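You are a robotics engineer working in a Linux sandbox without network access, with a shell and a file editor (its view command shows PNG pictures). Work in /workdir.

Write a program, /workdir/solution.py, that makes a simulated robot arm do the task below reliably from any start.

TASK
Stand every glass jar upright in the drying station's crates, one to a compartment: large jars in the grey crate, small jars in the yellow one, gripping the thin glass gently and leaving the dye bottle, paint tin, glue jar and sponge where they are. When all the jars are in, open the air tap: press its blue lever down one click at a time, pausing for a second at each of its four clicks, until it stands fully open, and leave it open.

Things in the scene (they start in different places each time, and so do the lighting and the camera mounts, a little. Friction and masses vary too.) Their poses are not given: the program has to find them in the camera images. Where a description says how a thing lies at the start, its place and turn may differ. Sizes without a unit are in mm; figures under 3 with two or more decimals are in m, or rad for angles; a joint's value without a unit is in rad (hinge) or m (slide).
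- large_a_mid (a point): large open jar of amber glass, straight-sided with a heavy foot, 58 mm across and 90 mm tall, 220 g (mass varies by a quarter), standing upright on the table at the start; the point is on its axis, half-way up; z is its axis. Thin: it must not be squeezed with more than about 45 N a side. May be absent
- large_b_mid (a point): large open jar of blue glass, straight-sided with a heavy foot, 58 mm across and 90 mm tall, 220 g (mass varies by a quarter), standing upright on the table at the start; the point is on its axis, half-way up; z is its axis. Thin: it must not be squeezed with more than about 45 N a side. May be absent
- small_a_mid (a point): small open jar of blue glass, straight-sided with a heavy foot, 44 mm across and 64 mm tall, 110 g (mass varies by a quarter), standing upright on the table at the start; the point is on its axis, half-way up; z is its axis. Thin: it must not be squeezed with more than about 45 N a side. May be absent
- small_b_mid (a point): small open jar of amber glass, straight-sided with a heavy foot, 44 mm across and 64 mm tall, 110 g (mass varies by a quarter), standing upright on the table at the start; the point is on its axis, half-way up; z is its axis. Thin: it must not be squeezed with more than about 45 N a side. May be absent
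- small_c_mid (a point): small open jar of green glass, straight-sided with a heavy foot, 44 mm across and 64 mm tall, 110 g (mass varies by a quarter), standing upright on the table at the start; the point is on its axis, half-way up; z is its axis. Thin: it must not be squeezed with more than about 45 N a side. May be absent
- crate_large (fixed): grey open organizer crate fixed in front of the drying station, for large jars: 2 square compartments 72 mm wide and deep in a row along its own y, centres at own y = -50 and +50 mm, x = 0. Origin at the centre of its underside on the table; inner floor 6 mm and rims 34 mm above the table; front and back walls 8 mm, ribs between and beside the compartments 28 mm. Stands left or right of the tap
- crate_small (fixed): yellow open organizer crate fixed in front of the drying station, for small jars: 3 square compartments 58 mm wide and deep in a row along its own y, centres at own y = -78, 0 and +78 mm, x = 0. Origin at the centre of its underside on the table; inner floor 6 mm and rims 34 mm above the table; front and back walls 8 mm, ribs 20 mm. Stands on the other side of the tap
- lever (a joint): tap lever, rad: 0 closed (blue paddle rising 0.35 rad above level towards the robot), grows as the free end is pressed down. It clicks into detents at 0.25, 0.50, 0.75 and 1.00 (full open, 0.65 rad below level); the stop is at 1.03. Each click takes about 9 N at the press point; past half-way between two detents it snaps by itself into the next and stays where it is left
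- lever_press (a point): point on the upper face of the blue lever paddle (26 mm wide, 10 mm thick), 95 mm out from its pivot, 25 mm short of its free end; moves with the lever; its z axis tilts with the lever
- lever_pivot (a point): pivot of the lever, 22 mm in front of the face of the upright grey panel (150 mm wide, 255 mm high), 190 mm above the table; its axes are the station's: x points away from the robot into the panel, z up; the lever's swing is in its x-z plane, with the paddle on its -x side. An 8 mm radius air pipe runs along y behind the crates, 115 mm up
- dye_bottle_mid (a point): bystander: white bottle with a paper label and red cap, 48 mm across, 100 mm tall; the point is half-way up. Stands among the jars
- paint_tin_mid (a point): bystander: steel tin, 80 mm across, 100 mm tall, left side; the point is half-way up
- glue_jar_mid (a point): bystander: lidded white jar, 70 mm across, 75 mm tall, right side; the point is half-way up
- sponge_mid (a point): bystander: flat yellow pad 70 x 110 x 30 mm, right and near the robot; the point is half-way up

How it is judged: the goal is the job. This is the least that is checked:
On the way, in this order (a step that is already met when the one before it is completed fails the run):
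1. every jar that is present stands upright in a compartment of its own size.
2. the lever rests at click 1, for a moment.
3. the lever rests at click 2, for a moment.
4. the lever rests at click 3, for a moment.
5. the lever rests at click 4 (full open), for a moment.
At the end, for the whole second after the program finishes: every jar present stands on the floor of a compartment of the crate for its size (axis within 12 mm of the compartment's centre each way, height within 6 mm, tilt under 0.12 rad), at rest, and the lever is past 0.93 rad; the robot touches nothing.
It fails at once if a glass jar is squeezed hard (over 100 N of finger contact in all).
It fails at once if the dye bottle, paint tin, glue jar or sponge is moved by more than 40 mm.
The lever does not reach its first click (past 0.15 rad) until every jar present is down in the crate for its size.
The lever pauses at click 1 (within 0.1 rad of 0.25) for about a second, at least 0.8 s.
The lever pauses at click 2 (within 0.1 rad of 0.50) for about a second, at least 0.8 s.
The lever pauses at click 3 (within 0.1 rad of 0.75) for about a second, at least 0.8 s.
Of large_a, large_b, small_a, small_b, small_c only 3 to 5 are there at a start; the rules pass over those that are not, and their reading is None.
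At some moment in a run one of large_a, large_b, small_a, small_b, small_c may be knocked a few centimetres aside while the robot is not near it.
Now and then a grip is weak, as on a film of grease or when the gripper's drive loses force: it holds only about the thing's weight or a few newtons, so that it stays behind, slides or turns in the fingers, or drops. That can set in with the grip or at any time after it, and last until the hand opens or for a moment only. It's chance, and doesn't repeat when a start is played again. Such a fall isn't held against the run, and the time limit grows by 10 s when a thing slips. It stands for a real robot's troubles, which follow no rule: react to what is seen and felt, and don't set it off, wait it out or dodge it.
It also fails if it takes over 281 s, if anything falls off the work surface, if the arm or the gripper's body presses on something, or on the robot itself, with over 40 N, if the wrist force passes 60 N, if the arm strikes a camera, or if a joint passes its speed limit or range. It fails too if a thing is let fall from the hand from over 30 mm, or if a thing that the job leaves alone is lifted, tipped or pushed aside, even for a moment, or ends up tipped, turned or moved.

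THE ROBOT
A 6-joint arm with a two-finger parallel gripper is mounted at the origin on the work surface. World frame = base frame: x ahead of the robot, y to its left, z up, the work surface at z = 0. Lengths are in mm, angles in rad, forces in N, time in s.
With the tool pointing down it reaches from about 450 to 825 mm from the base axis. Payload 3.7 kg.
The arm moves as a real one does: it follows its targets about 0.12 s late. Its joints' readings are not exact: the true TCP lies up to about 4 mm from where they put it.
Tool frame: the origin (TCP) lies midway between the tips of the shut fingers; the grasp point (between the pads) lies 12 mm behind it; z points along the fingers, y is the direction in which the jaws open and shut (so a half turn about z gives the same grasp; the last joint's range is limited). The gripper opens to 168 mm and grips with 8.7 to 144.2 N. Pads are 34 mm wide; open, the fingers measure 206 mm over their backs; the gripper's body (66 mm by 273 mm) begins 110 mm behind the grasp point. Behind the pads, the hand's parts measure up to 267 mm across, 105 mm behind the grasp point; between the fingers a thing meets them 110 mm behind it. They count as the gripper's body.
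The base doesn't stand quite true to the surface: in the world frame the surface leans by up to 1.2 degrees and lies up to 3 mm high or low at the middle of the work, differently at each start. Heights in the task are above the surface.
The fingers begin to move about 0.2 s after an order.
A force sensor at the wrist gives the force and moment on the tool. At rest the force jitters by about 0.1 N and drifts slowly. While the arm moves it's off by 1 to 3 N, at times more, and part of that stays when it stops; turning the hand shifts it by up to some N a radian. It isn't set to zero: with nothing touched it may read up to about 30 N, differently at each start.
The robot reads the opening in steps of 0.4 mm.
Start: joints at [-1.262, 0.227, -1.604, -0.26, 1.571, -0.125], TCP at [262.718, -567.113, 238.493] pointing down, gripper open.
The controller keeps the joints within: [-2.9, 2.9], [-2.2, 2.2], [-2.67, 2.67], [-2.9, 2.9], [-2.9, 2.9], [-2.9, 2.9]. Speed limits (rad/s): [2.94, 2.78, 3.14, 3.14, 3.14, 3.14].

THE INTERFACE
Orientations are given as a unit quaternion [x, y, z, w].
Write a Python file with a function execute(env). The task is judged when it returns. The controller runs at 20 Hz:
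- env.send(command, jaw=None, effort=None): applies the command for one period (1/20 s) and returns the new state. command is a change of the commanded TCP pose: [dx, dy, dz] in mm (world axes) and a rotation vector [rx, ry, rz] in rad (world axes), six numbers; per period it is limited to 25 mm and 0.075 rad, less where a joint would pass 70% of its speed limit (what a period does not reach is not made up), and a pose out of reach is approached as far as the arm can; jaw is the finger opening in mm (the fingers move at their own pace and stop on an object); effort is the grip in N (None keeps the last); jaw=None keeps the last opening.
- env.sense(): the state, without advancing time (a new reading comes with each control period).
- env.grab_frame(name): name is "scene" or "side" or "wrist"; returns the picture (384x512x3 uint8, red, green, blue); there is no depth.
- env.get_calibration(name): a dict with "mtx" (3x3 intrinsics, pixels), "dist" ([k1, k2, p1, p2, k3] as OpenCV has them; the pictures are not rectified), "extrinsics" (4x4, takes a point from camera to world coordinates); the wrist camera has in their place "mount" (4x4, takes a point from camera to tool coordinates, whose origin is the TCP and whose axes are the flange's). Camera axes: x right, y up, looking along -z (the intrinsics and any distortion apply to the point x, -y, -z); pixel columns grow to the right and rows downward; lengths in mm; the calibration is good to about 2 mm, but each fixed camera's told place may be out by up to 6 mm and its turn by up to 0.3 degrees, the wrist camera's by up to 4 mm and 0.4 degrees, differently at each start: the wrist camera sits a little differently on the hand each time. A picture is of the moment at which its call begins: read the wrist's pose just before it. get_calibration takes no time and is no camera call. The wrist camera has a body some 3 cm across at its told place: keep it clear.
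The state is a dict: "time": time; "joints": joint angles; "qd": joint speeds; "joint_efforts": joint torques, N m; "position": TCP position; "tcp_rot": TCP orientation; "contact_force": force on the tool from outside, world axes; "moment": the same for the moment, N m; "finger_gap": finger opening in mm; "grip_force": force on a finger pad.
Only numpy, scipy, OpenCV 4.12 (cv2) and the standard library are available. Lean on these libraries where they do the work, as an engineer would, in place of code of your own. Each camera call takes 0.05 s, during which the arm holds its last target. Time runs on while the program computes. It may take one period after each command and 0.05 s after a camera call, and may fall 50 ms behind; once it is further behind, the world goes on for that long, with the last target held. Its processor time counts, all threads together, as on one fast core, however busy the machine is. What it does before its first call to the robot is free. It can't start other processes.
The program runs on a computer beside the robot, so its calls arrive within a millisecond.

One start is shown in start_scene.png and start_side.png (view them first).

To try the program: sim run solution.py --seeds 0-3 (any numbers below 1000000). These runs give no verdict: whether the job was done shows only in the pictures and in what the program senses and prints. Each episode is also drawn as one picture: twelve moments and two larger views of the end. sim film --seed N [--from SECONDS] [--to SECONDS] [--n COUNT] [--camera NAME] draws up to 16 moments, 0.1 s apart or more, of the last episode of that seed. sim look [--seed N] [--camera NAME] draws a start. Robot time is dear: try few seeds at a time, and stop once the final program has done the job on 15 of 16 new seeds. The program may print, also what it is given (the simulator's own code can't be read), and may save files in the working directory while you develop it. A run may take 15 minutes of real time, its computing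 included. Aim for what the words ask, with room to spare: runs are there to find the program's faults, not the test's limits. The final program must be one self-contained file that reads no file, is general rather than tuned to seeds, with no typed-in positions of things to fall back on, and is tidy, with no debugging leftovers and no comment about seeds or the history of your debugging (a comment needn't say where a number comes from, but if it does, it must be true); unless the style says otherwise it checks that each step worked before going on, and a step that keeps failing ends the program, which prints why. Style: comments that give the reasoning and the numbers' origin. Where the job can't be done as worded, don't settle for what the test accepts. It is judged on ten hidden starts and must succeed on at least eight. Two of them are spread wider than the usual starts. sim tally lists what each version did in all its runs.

View /workdir/start_scene.png

View /workdir/start_side.png

```bash
cd /workdir; ls -la; sim --help; nproc; python3 -c "import cv2,scipy,numpy;print(cv2.__version__,scipy.__version__,numpy.__version__)"; python3 -c "import matplotlib"
```

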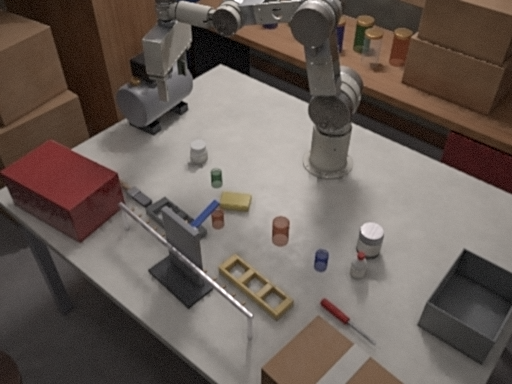

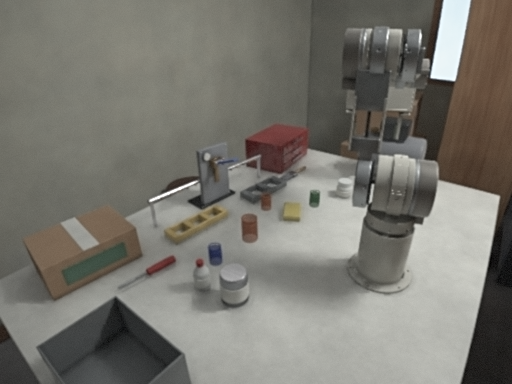

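```text
total 532
drwxr-xr-x  3 agent agent   4096 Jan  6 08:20 .
drwxr-xr-x 23 root  root    4096 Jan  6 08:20 ..
drwxr-xr-x  2 agent agent   4096 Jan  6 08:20 pics
-rw-r--r--  1 agent agent 287609 Jan  1  1970 start_scene.png
-rw-r--r--  1 agent agent 240600 Jan  1  1970 start_side.png
usage: sim [-h] {run,look,film,tally} ...

positional arguments:
  {run,look,film,tally}

options:
  -h, --help            show this help message and exit
4
4.12.0 1.16.1 2.3.5
Traceback (most recent call last):
  File "<string>", line 1, in <module>
    import matplotlib
ModuleNotFoundError: No module named 'matplotlib'
```

```bash
cd /workdir; for c in run look film tally; do sim $c --help; done; ls pics
cat > probe.py <<'E'
import numpy as np, cv2
def execute(env):
    np.set_printoptions(precision=4,suppress=True)
    print(env.sense())
    for n in ("scene","side","wrist"):
        print(n, env.get_calibration(n))
        cv2.imwrite(f"/workdir/p_{n}.png", env.grab_frame(n)[:,:,::-1])
E
sim run probe.py --seeds 0
python3 -c "
import cv2
for n in ('scene','side'):
    cv2.imwrite(f'u_{n}.png',cv2.resize(cv2.imread(f'start_{n}.png'),None,fx=3,fy=3,interpolation=cv2.INTER_CUBIC))"; ls . pics
```

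View /workdir/u_scene.png

View /workdir/u_side.png

```text
usage: sim run [-h] [--seeds SEEDS] [--film] program

positional arguments:
  program

options:
  -h, --help     show this help message and exit
  --seeds SEEDS
  --film
usage: sim look [-h] [--seed SEED] [--camera CAMERA]

options:
  -h, --help       show this help message and exit
  --seed SEED
  --camera CAMERA
usage: sim film [-h] [--seed SEED] [--from START] [--to STOP] [--n N]
                [--camera CAMERA]

options:
  -h, --help       show this help message and exit
  --seed SEED
  --from START
  --to STOP
  --n N
  --camera CAMERA
usage: sim tally [-h] [program]

positional arguments:
  program

options:
  -h, --help  show this help message and exit
seed 0: ran (1.45 s)
  peaks (forces smoothed over 0.04 s; joint_speed as a share of its limit): {'wrist_N': 0.04, 'joint_speed': 0.0}
  printed:
    {'time': 0.0, 'joints': array([-1.2621,  0.2272, -1.6049, -0.2595,  1.5708, -0.1252]), 'qd': array([ 0.0007, -0.0005, -0.002 , -0.0014, -0.0016, -0.0003]), 'joint_efforts': array([ -0.2246, -44.3039,  33.7649,  -8.8641,  -0.0162,   0.0136]), 'position': array([ 262.5604, -566.6664,  237.6191]), 'tcp_rot': array([ 0.8427, -0.5383, -0.0007, -0.0006]), 'contact_force': array([ 2.5725,  4.9034, -8.2106]), 'moment': array([ 0.157 , -0.0093,  0.0441]), 'grip_force': 0.0, 'finger_gap': 167.93099999999998}
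    scene {'mtx': array([[511.3557,   0.    , 263.411 ],
           [  0.    , 511.3557, 194.1626],
           [  0.    ,   0.    ,   1.    ]]), 'dist': array([-0.0098,  0.    ,  0.    ,  0.    ,  0.    ]), 'extrinsics': array([[  -0.6343,   -0.5395,    0.5537, 1376.5192],
           [   0.7729,   -0.4583,    0.4388,  780.584 ],
           [   0.0171,    0.7063,    0.7077, 1336.5081],
           [   0.    ,    0.    ,    0.    ,    1.    ]])}
    side {'mtx': array([[323.1418,   0.    , 257.649 ],
           [  0.    , 323.1418, 193.4561],
           [  0.    ,   0.    ,   1.    ]]), 'dist': array([-0.0887,  0.    ,  0.    ,  0.    ,  0.    ]), 'extrinsics': array([[  -0.783 ,    0.2892,   -0.5507, -183.3671],
           [  -0.6219,   -0.3508,    0.7001,  845.5156],
           [   0.0093,    0.8907,    0.4545,  679.7336],
           [   0.    ,    0.    ,    0.    ,    1.    ]])}
    wrist {'mtx': array([[298.0839,   0.    , 252.5095],
           [  0.    , 298.0839, 191.3461],
           [  0.    ,   0.    ,   1.    ]]), 'dist': array([0.0185, 0.    , 0.    , 0.    , 0.    ]), 'mount': array([[  -0.0008,    0.9592,    0.2826,   95.7549],
           [   1.    ,    0.0007,    0.0005,   -4.8487],
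           [   0.0003,    0.2826,   -0.9592, -220.6915],
           [   0.    ,    0.    ,    0.    ,    1.    ]])}
1 run
.:
p_scene.png
p_side.png
p_wrist.png
pics
probe.py
start_scene.png
start_side.png
u_scene.png
u_side.png

pics:
```

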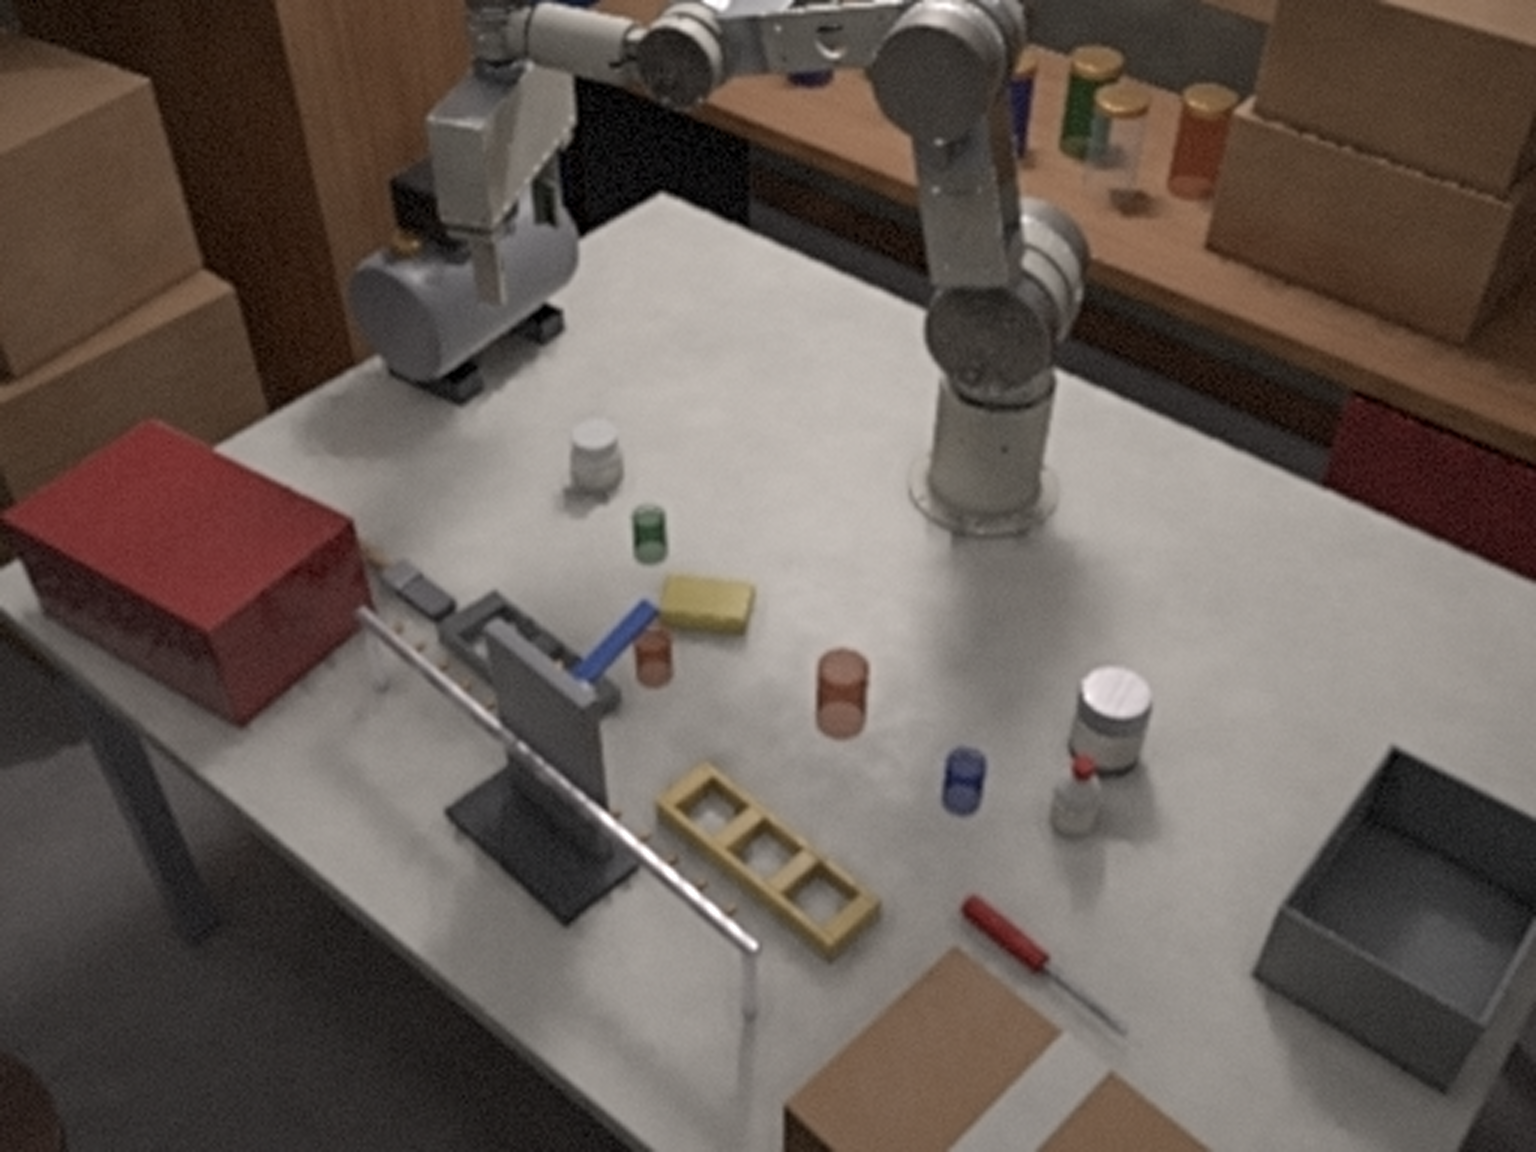

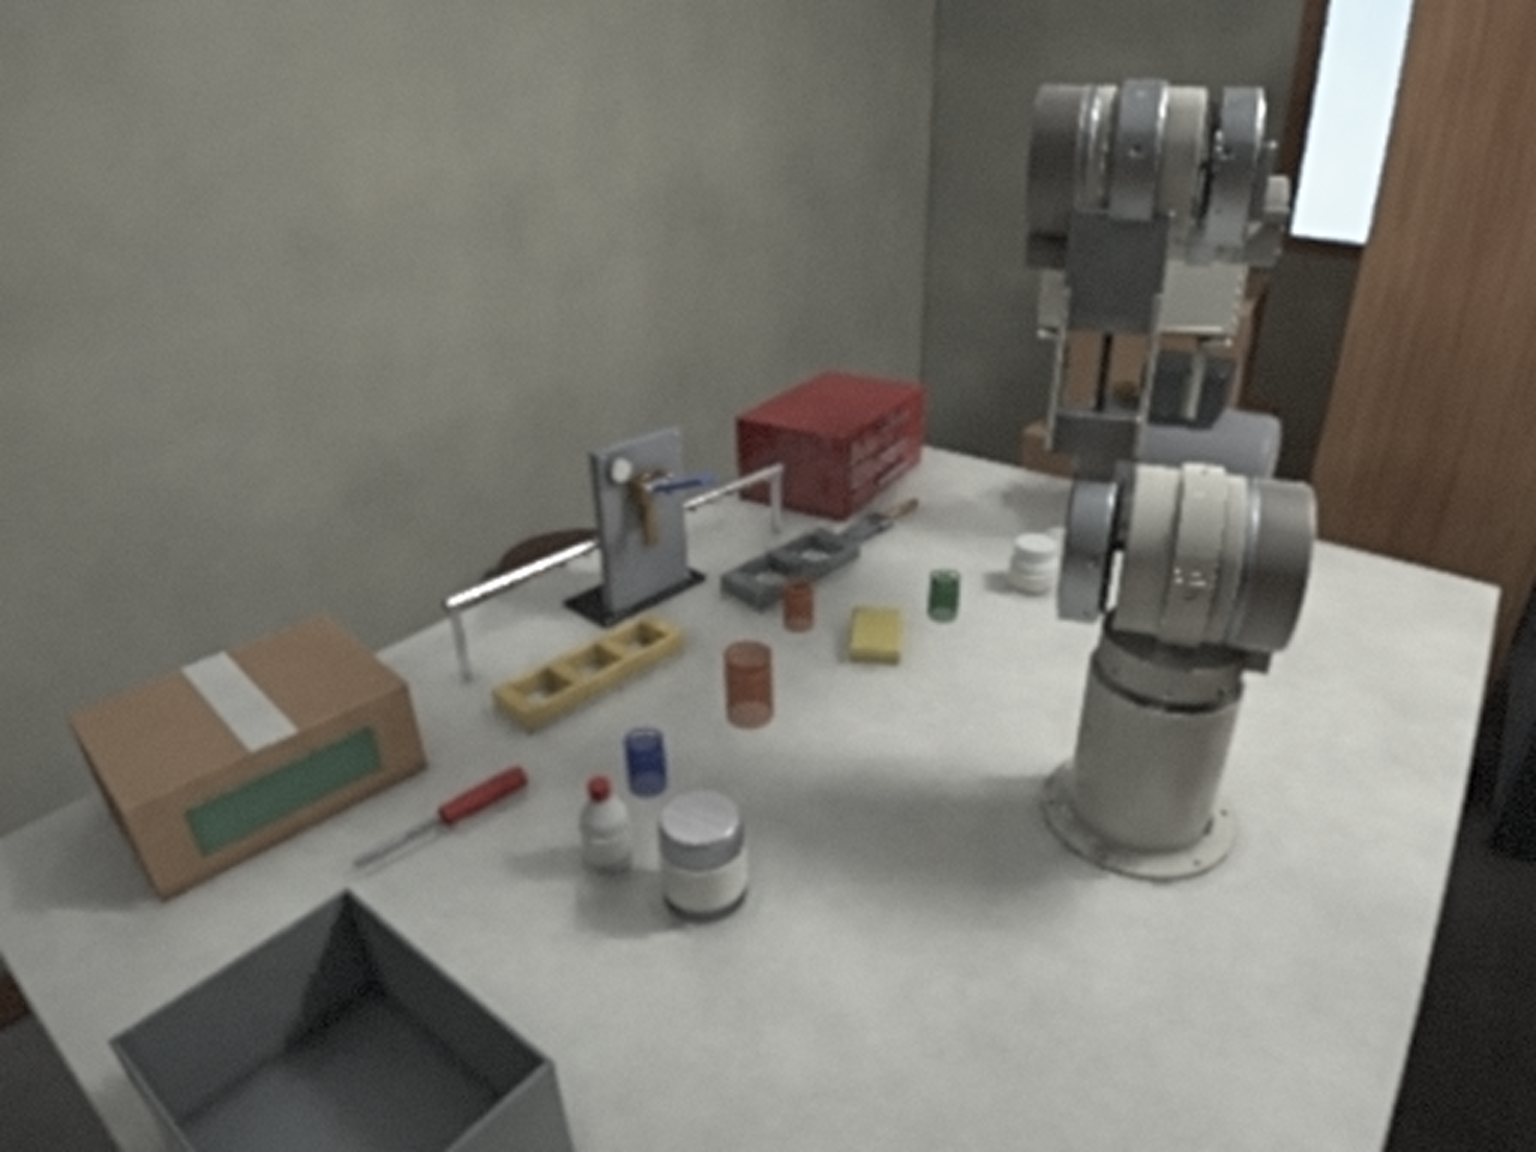

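```bash
cd /workdir; for s in 1 2 3 4 5 6 7 8 9 10 11 12; do sim look --seed $s --camera scene; done; ls pics
```

View /workdir/p_wrist.png

```text
picture: /workdir/pics/look_1.png
picture: /workdir/pics/look_2.png
picture: /workdir/pics/look_3.png
picture: /workdir/pics/look_4.png
picture: /workdir/pics/look_5.png
picture: /workdir/pics/look_6.png
picture: /workdir/pics/look_7.png
picture: /workdir/pics/look_8.png
picture: /workdir/pics/look_9.png
picture: /workdir/pics/look_10.png
picture: /workdir/pics/look_11.png
picture: /workdir/pics/look_12.png
look_1.png
look_10.png
look_11.png
look_12.png
look_2.png
look_3.png
look_4.png
look_5.png
look_6.png
look_7.png
look_8.png
look_9.png
```

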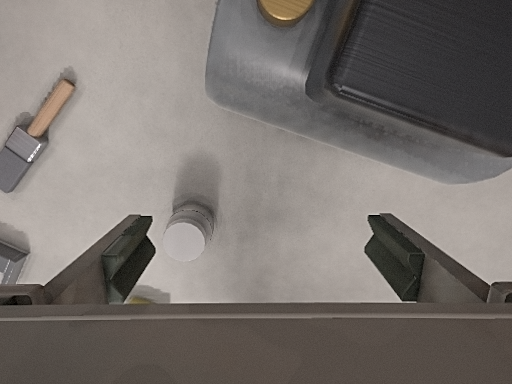

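```bash
cd /workdir; python3 -c "
import cv2,numpy as np
ims=[cv2.imread(f'pics/look_{s}.png') for s in range(1,13)]
print(ims[0].shape)
ims=[cv2.resize(i,(512,384)) for i in ims]
cv2.imwrite('m.png',np.vstack([np.hstack(ims[i:i+3]) for i in range(0,12,3)]))"
```

View /workdir/m.png

```text
(384, 512, 3)
```

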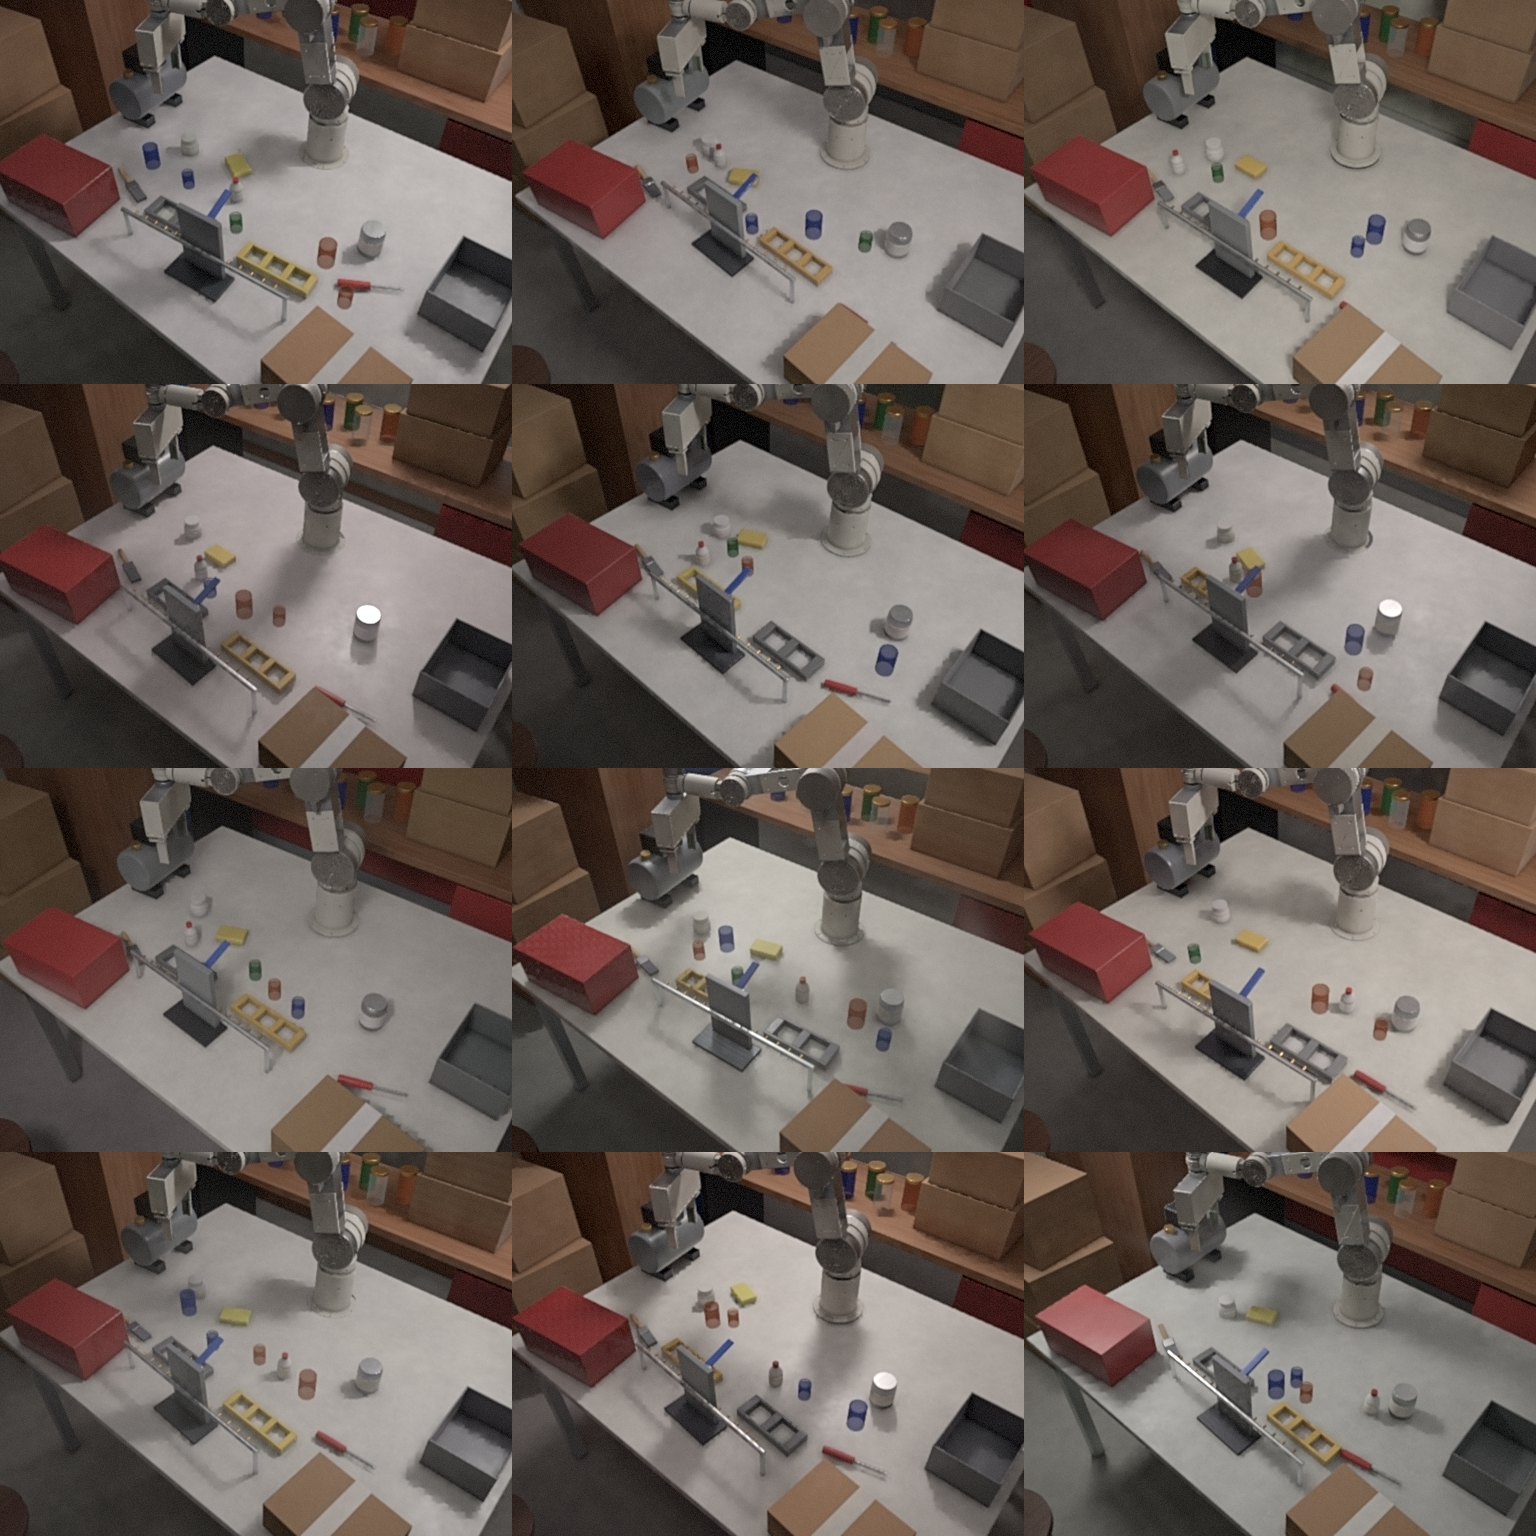

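```bash
cd /workdir; mkdir -p data; cat > survey.py <<'E'
import numpy as np, cv2, pickle, glob
from scipy.spatial.transform import Rotation as Rot
def down(yaw): return Rot.from_euler('z',yaw)*Rot.from_euler('x',np.pi)
def execute(env):
    np.set_printoptions(precision=3,suppress=True)
    cal={n:env.get_calibration(n) for n in ("scene","side","wrist")}
    fr=[]
    def shot(n):
        s=env.sense(); fr.append((n,s,env.grab_frame(n)))
    def move(p,R):
        s=env.sense(); p0=s['position'];R0=Rot.from_quat(s['tcp_rot'])
        d=np.array(p)-p0; r=(R*R0.inv()).as_rotvec()
        n=int(max(np.linalg.norm(d)/10,np.linalg.norm(r)/.035,8))
        u=np.linspace(0,1,n+1);u=np.diff(u*u*(3-2*u))
        for k in u: env.send(np.r_[d*k,r*k])
        for k in range(8): s=env.send(np.zeros(6))
        print(np.array(p),s['position']-p,(Rot.from_quat(s['tcp_rot'])*R.inv()).as_rotvec(),s['joints'],s['contact_force'])
    shot('scene');shot('side')
    for a in np.radians([-60,-40,-20,0,20,40,60]):
        move([600*np.cos(a),600*np.sin(a),330],down(a));shot('wrist')
    for y in (400,200,0,-200,-400):
        move([680,y,300],down(0));shot('wrist')
    shot('scene');shot('side')
    k=len(glob.glob('/workdir/data/s*.pkl'))
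    pickle.dump((cal,fr),open(f'/workdir/data/s{int(abs(cal["wrist"]["mount"][0,3])*1000)}.pkl','wb'))
E
sim run survey.py --seeds 0-1; ls data pics
cat > mont.py <<'E'
import cv2,numpy as np
def mont(ims,c,fn='m.png'):
    ims=list(ims)
    while len(ims)%c: ims.append(np.zeros_like(ims[0]))
    cv2.imwrite(fn,np.vstack([np.hstack(ims[i:i+c]) for i in range(0,len(ims),c)])[:,:,::-1])
E
python3 -c "
import pickle,glob
from mont import *
for i,f in enumerate(sorted(glob.glob('data/s*.pkl'))):
    cal,fr=pickle.load(open(f,'rb')); mont([x[2] for x in fr if x[0]=='wrist'],3,f'm{i}.png')"
```

View /workdir/m0.png

View /workdir/m1.png

```text
seed 0: ran (19.4 s)
  peaks (forces smoothed over 0.04 s; joint_speed as a share of its limit): {'wrist_N': 3.84, 'joint_speed': 0.27}
  printed:
    [ 300.    -519.615  330.   ] [-0.223 -0.344 -0.36 ] [ 0.     0.    -0.001] [-1.178  0.118 -1.449  0.004  1.571 -0.13 ] [ 2.422  4.864 -8.179]
    [ 459.627 -385.673  330.   ] [-0.282 -0.766  1.389] [-0.002 -0.002 -0.001] [-0.83   0.115 -1.448  0.005  1.571 -0.131] [ 1.87   4.976 -8.352]
    [ 563.816 -205.212  330.   ] [ 0.239 -0.192 -0.065] [-0.  0. -0.] [-0.48   0.118 -1.448  0.005  1.571 -0.13 ] [ 1.513  4.813 -8.336]
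    [600.   0. 330.] [ 0.29  -0.028 -0.019] [0. 0. 0.] [-0.13   0.118 -1.448  0.005  1.571 -0.13 ] [ 1.115  4.6   -8.42 ]
    [563.816 205.212 330.   ] [ 0.268  0.005 -0.076] [-0.  0. -0.] [ 0.219  0.118 -1.448  0.005  1.571 -0.13 ] [ 1.018  4.116 -8.227]
    [459.627 385.673 330.   ] [0.258 0.129 0.007] [-0. -0.  0.] [ 0.568  0.118 -1.448  0.005  1.571 -0.13 ] [ 0.98   3.501 -8.204]
    [300.    519.615 330.   ] [ 0.215  0.2   -0.018] [ 0.  0. -0.] [ 0.917  0.118 -1.448  0.005  1.571 -0.13 ] [ 0.955  2.826 -8.267]
    [680 400 300] [-0.535  0.204  0.899] [ 0.    -0.001  0.001] [ 0.433  0.78  -0.585  0.204  1.571  0.432] [ 1.379  4.469 -8.006]
    [680 200 300] [-0.196  0.995 -1.064] [-0.001  0.001  0.001] [ 0.177  0.462 -1.098  0.012  1.57   0.176] [ 1.031  4.532 -8.208]
    [680   0 300] [ 0.035 -0.013  0.257] [-0. -0.  0.] [-0.115  0.366 -1.231 -0.026  1.571 -0.115] [ 1.181  4.365 -8.117]
    [ 680 -200  300] [0.333 0.023 0.003] [ 0. -0. -0.] [-0.396  0.461 -1.097  0.013  1.571 -0.396] [ 1.202  4.406 -8.2  ]
    [ 680 -400  300] [-0.103 -0.733  1.409] [-0.001 -0.001 -0.001] [-0.632  0.783 -0.579  0.207  1.571 -0.631] [ 1.336  4.823 -7.621]
seed 1: ran (19.35 s)
  peaks (forces smoothed over 0.04 s; joint_speed as a share of its limit): {'wrist_N': 3.85, 'joint_speed': 0.27}
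  printed:
    [ 300.    -519.615  330.   ] [-0.205 -0.371 -0.317] [ 0.     0.    -0.001] [-1.178  0.118 -1.449  0.004  1.571 -0.13 ] [ 0.644 -4.568 -1.867]
    [ 459.627 -385.673  330.   ] [-0.274 -0.721  1.329] [-0.002 -0.002 -0.001] [-0.83   0.115 -1.448  0.005  1.571 -0.131] [ 1.025 -4.086 -2.162]
    [ 563.816 -205.212  330.   ] [ 0.266 -0.112 -0.09 ] [ 0.  0. -0.] [-0.479  0.118 -1.448  0.005  1.571 -0.13 ] [ 1.045 -3.919 -2.277]
    [600.   0. 330.] [ 0.284 -0.107 -0.003] [-0. -0. -0.] [-0.13   0.118 -1.448  0.005  1.571 -0.13 ] [ 1.039 -3.66  -2.075]
    [563.816 205.212 330.   ] [ 0.272  0.06  -0.073] [ 0.  0. -0.] [ 0.219  0.118 -1.448  0.005  1.571 -0.13 ] [ 1.019 -3.276 -2.127]
    [459.627 385.673 330.   ] [0.263 0.127 0.009] [ 0. -0. -0.] [ 0.568  0.118 -1.448  0.005  1.571 -0.13 ] [ 0.685 -3.088 -1.988]
    [300.    519.615 330.   ] [ 0.173  0.223 -0.039] [-0.  0.  0.] [ 0.917  0.118 -1.448  0.005  1.571 -0.13 ] [ 0.517 -3.019 -1.885]
    [680 400 300] [-0.523  0.18   0.853] [ 0.001 -0.001  0.001] [ 0.433  0.78  -0.585  0.204  1.571  0.432] [ 1.091 -3.638 -1.959]
    [680 200 300] [-0.203  1.007 -1.098] [-0.001  0.001  0.001] [ 0.177  0.462 -1.098  0.012  1.571  0.176] [ 1.196 -3.682 -1.991]
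    [680   0 300] [ 0.062 -0.02   0.277] [-0. -0.  0.] [-0.115  0.366 -1.231 -0.026  1.571 -0.115] [ 1.042 -3.63  -2.136]
    [ 680 -200  300] [ 0.331  0.141 -0.021] [ 0. -0.  0.] [-0.396  0.461 -1.097  0.013  1.571 -0.396] [ 1.076 -3.872 -2.085]
    [ 680 -400  300] [-0.082 -0.741  1.43 ] [-0.001 -0.002 -0.001] [-0.632  0.783 -0.579  0.207  1.571 -0.631] [ 1.391 -3.424 -1.634]
seed 0 drawn, picture: /workdir/pics/film_3_0.png
seed 1 drawn, picture: /workdir/pics/film_3_1.png
2 run
data:
s95754.pkl

pics:
film_3_0.png
film_3_1.png
look_1.png
look_10.png
look_11.png
look_12.png
look_2.png
look_3.png
look_4.png
look_5.png
look_6.png
look_7.png
look_8.png
look_9.png
```

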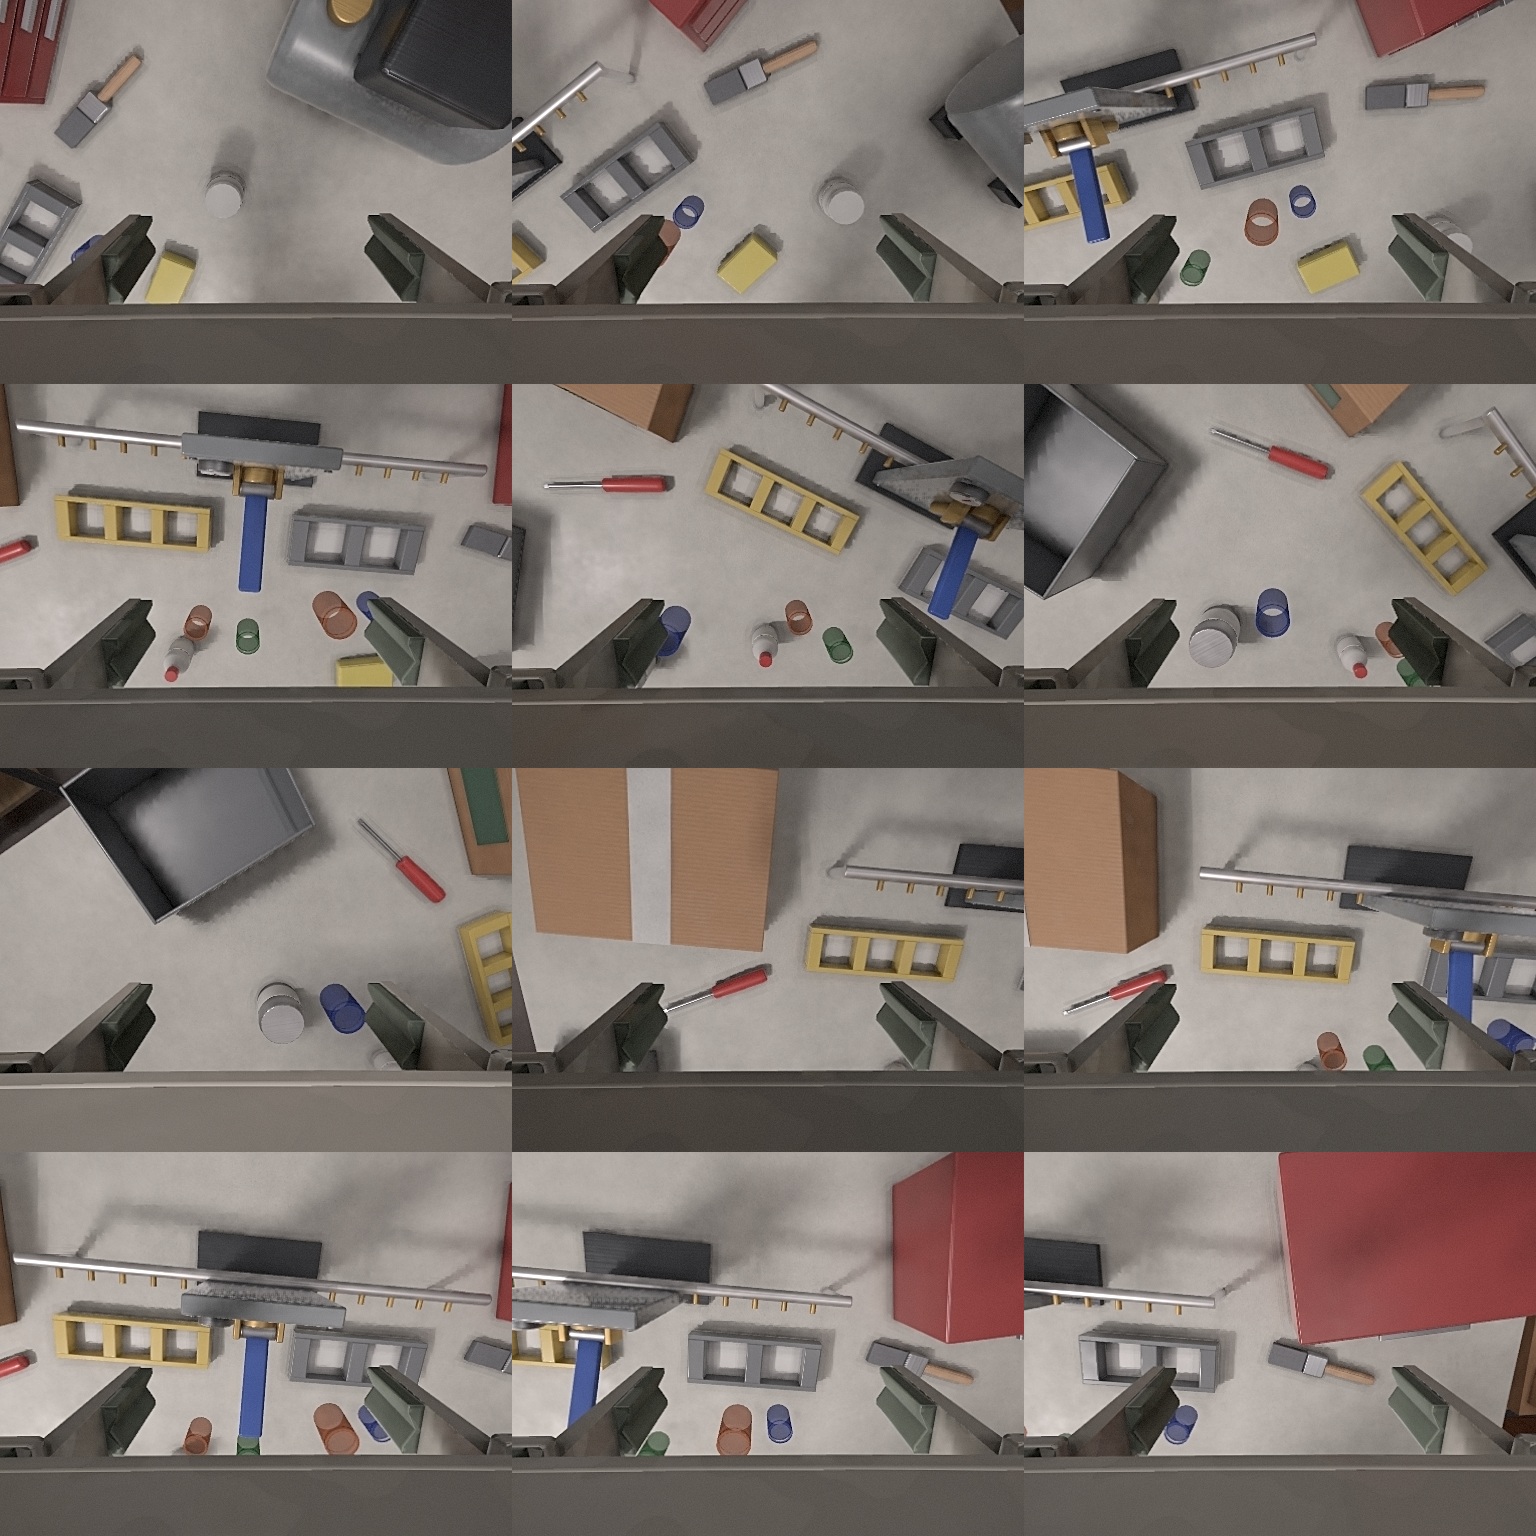

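```text
The path /workdir/m1.png does not exist. Please provide a valid path.
```

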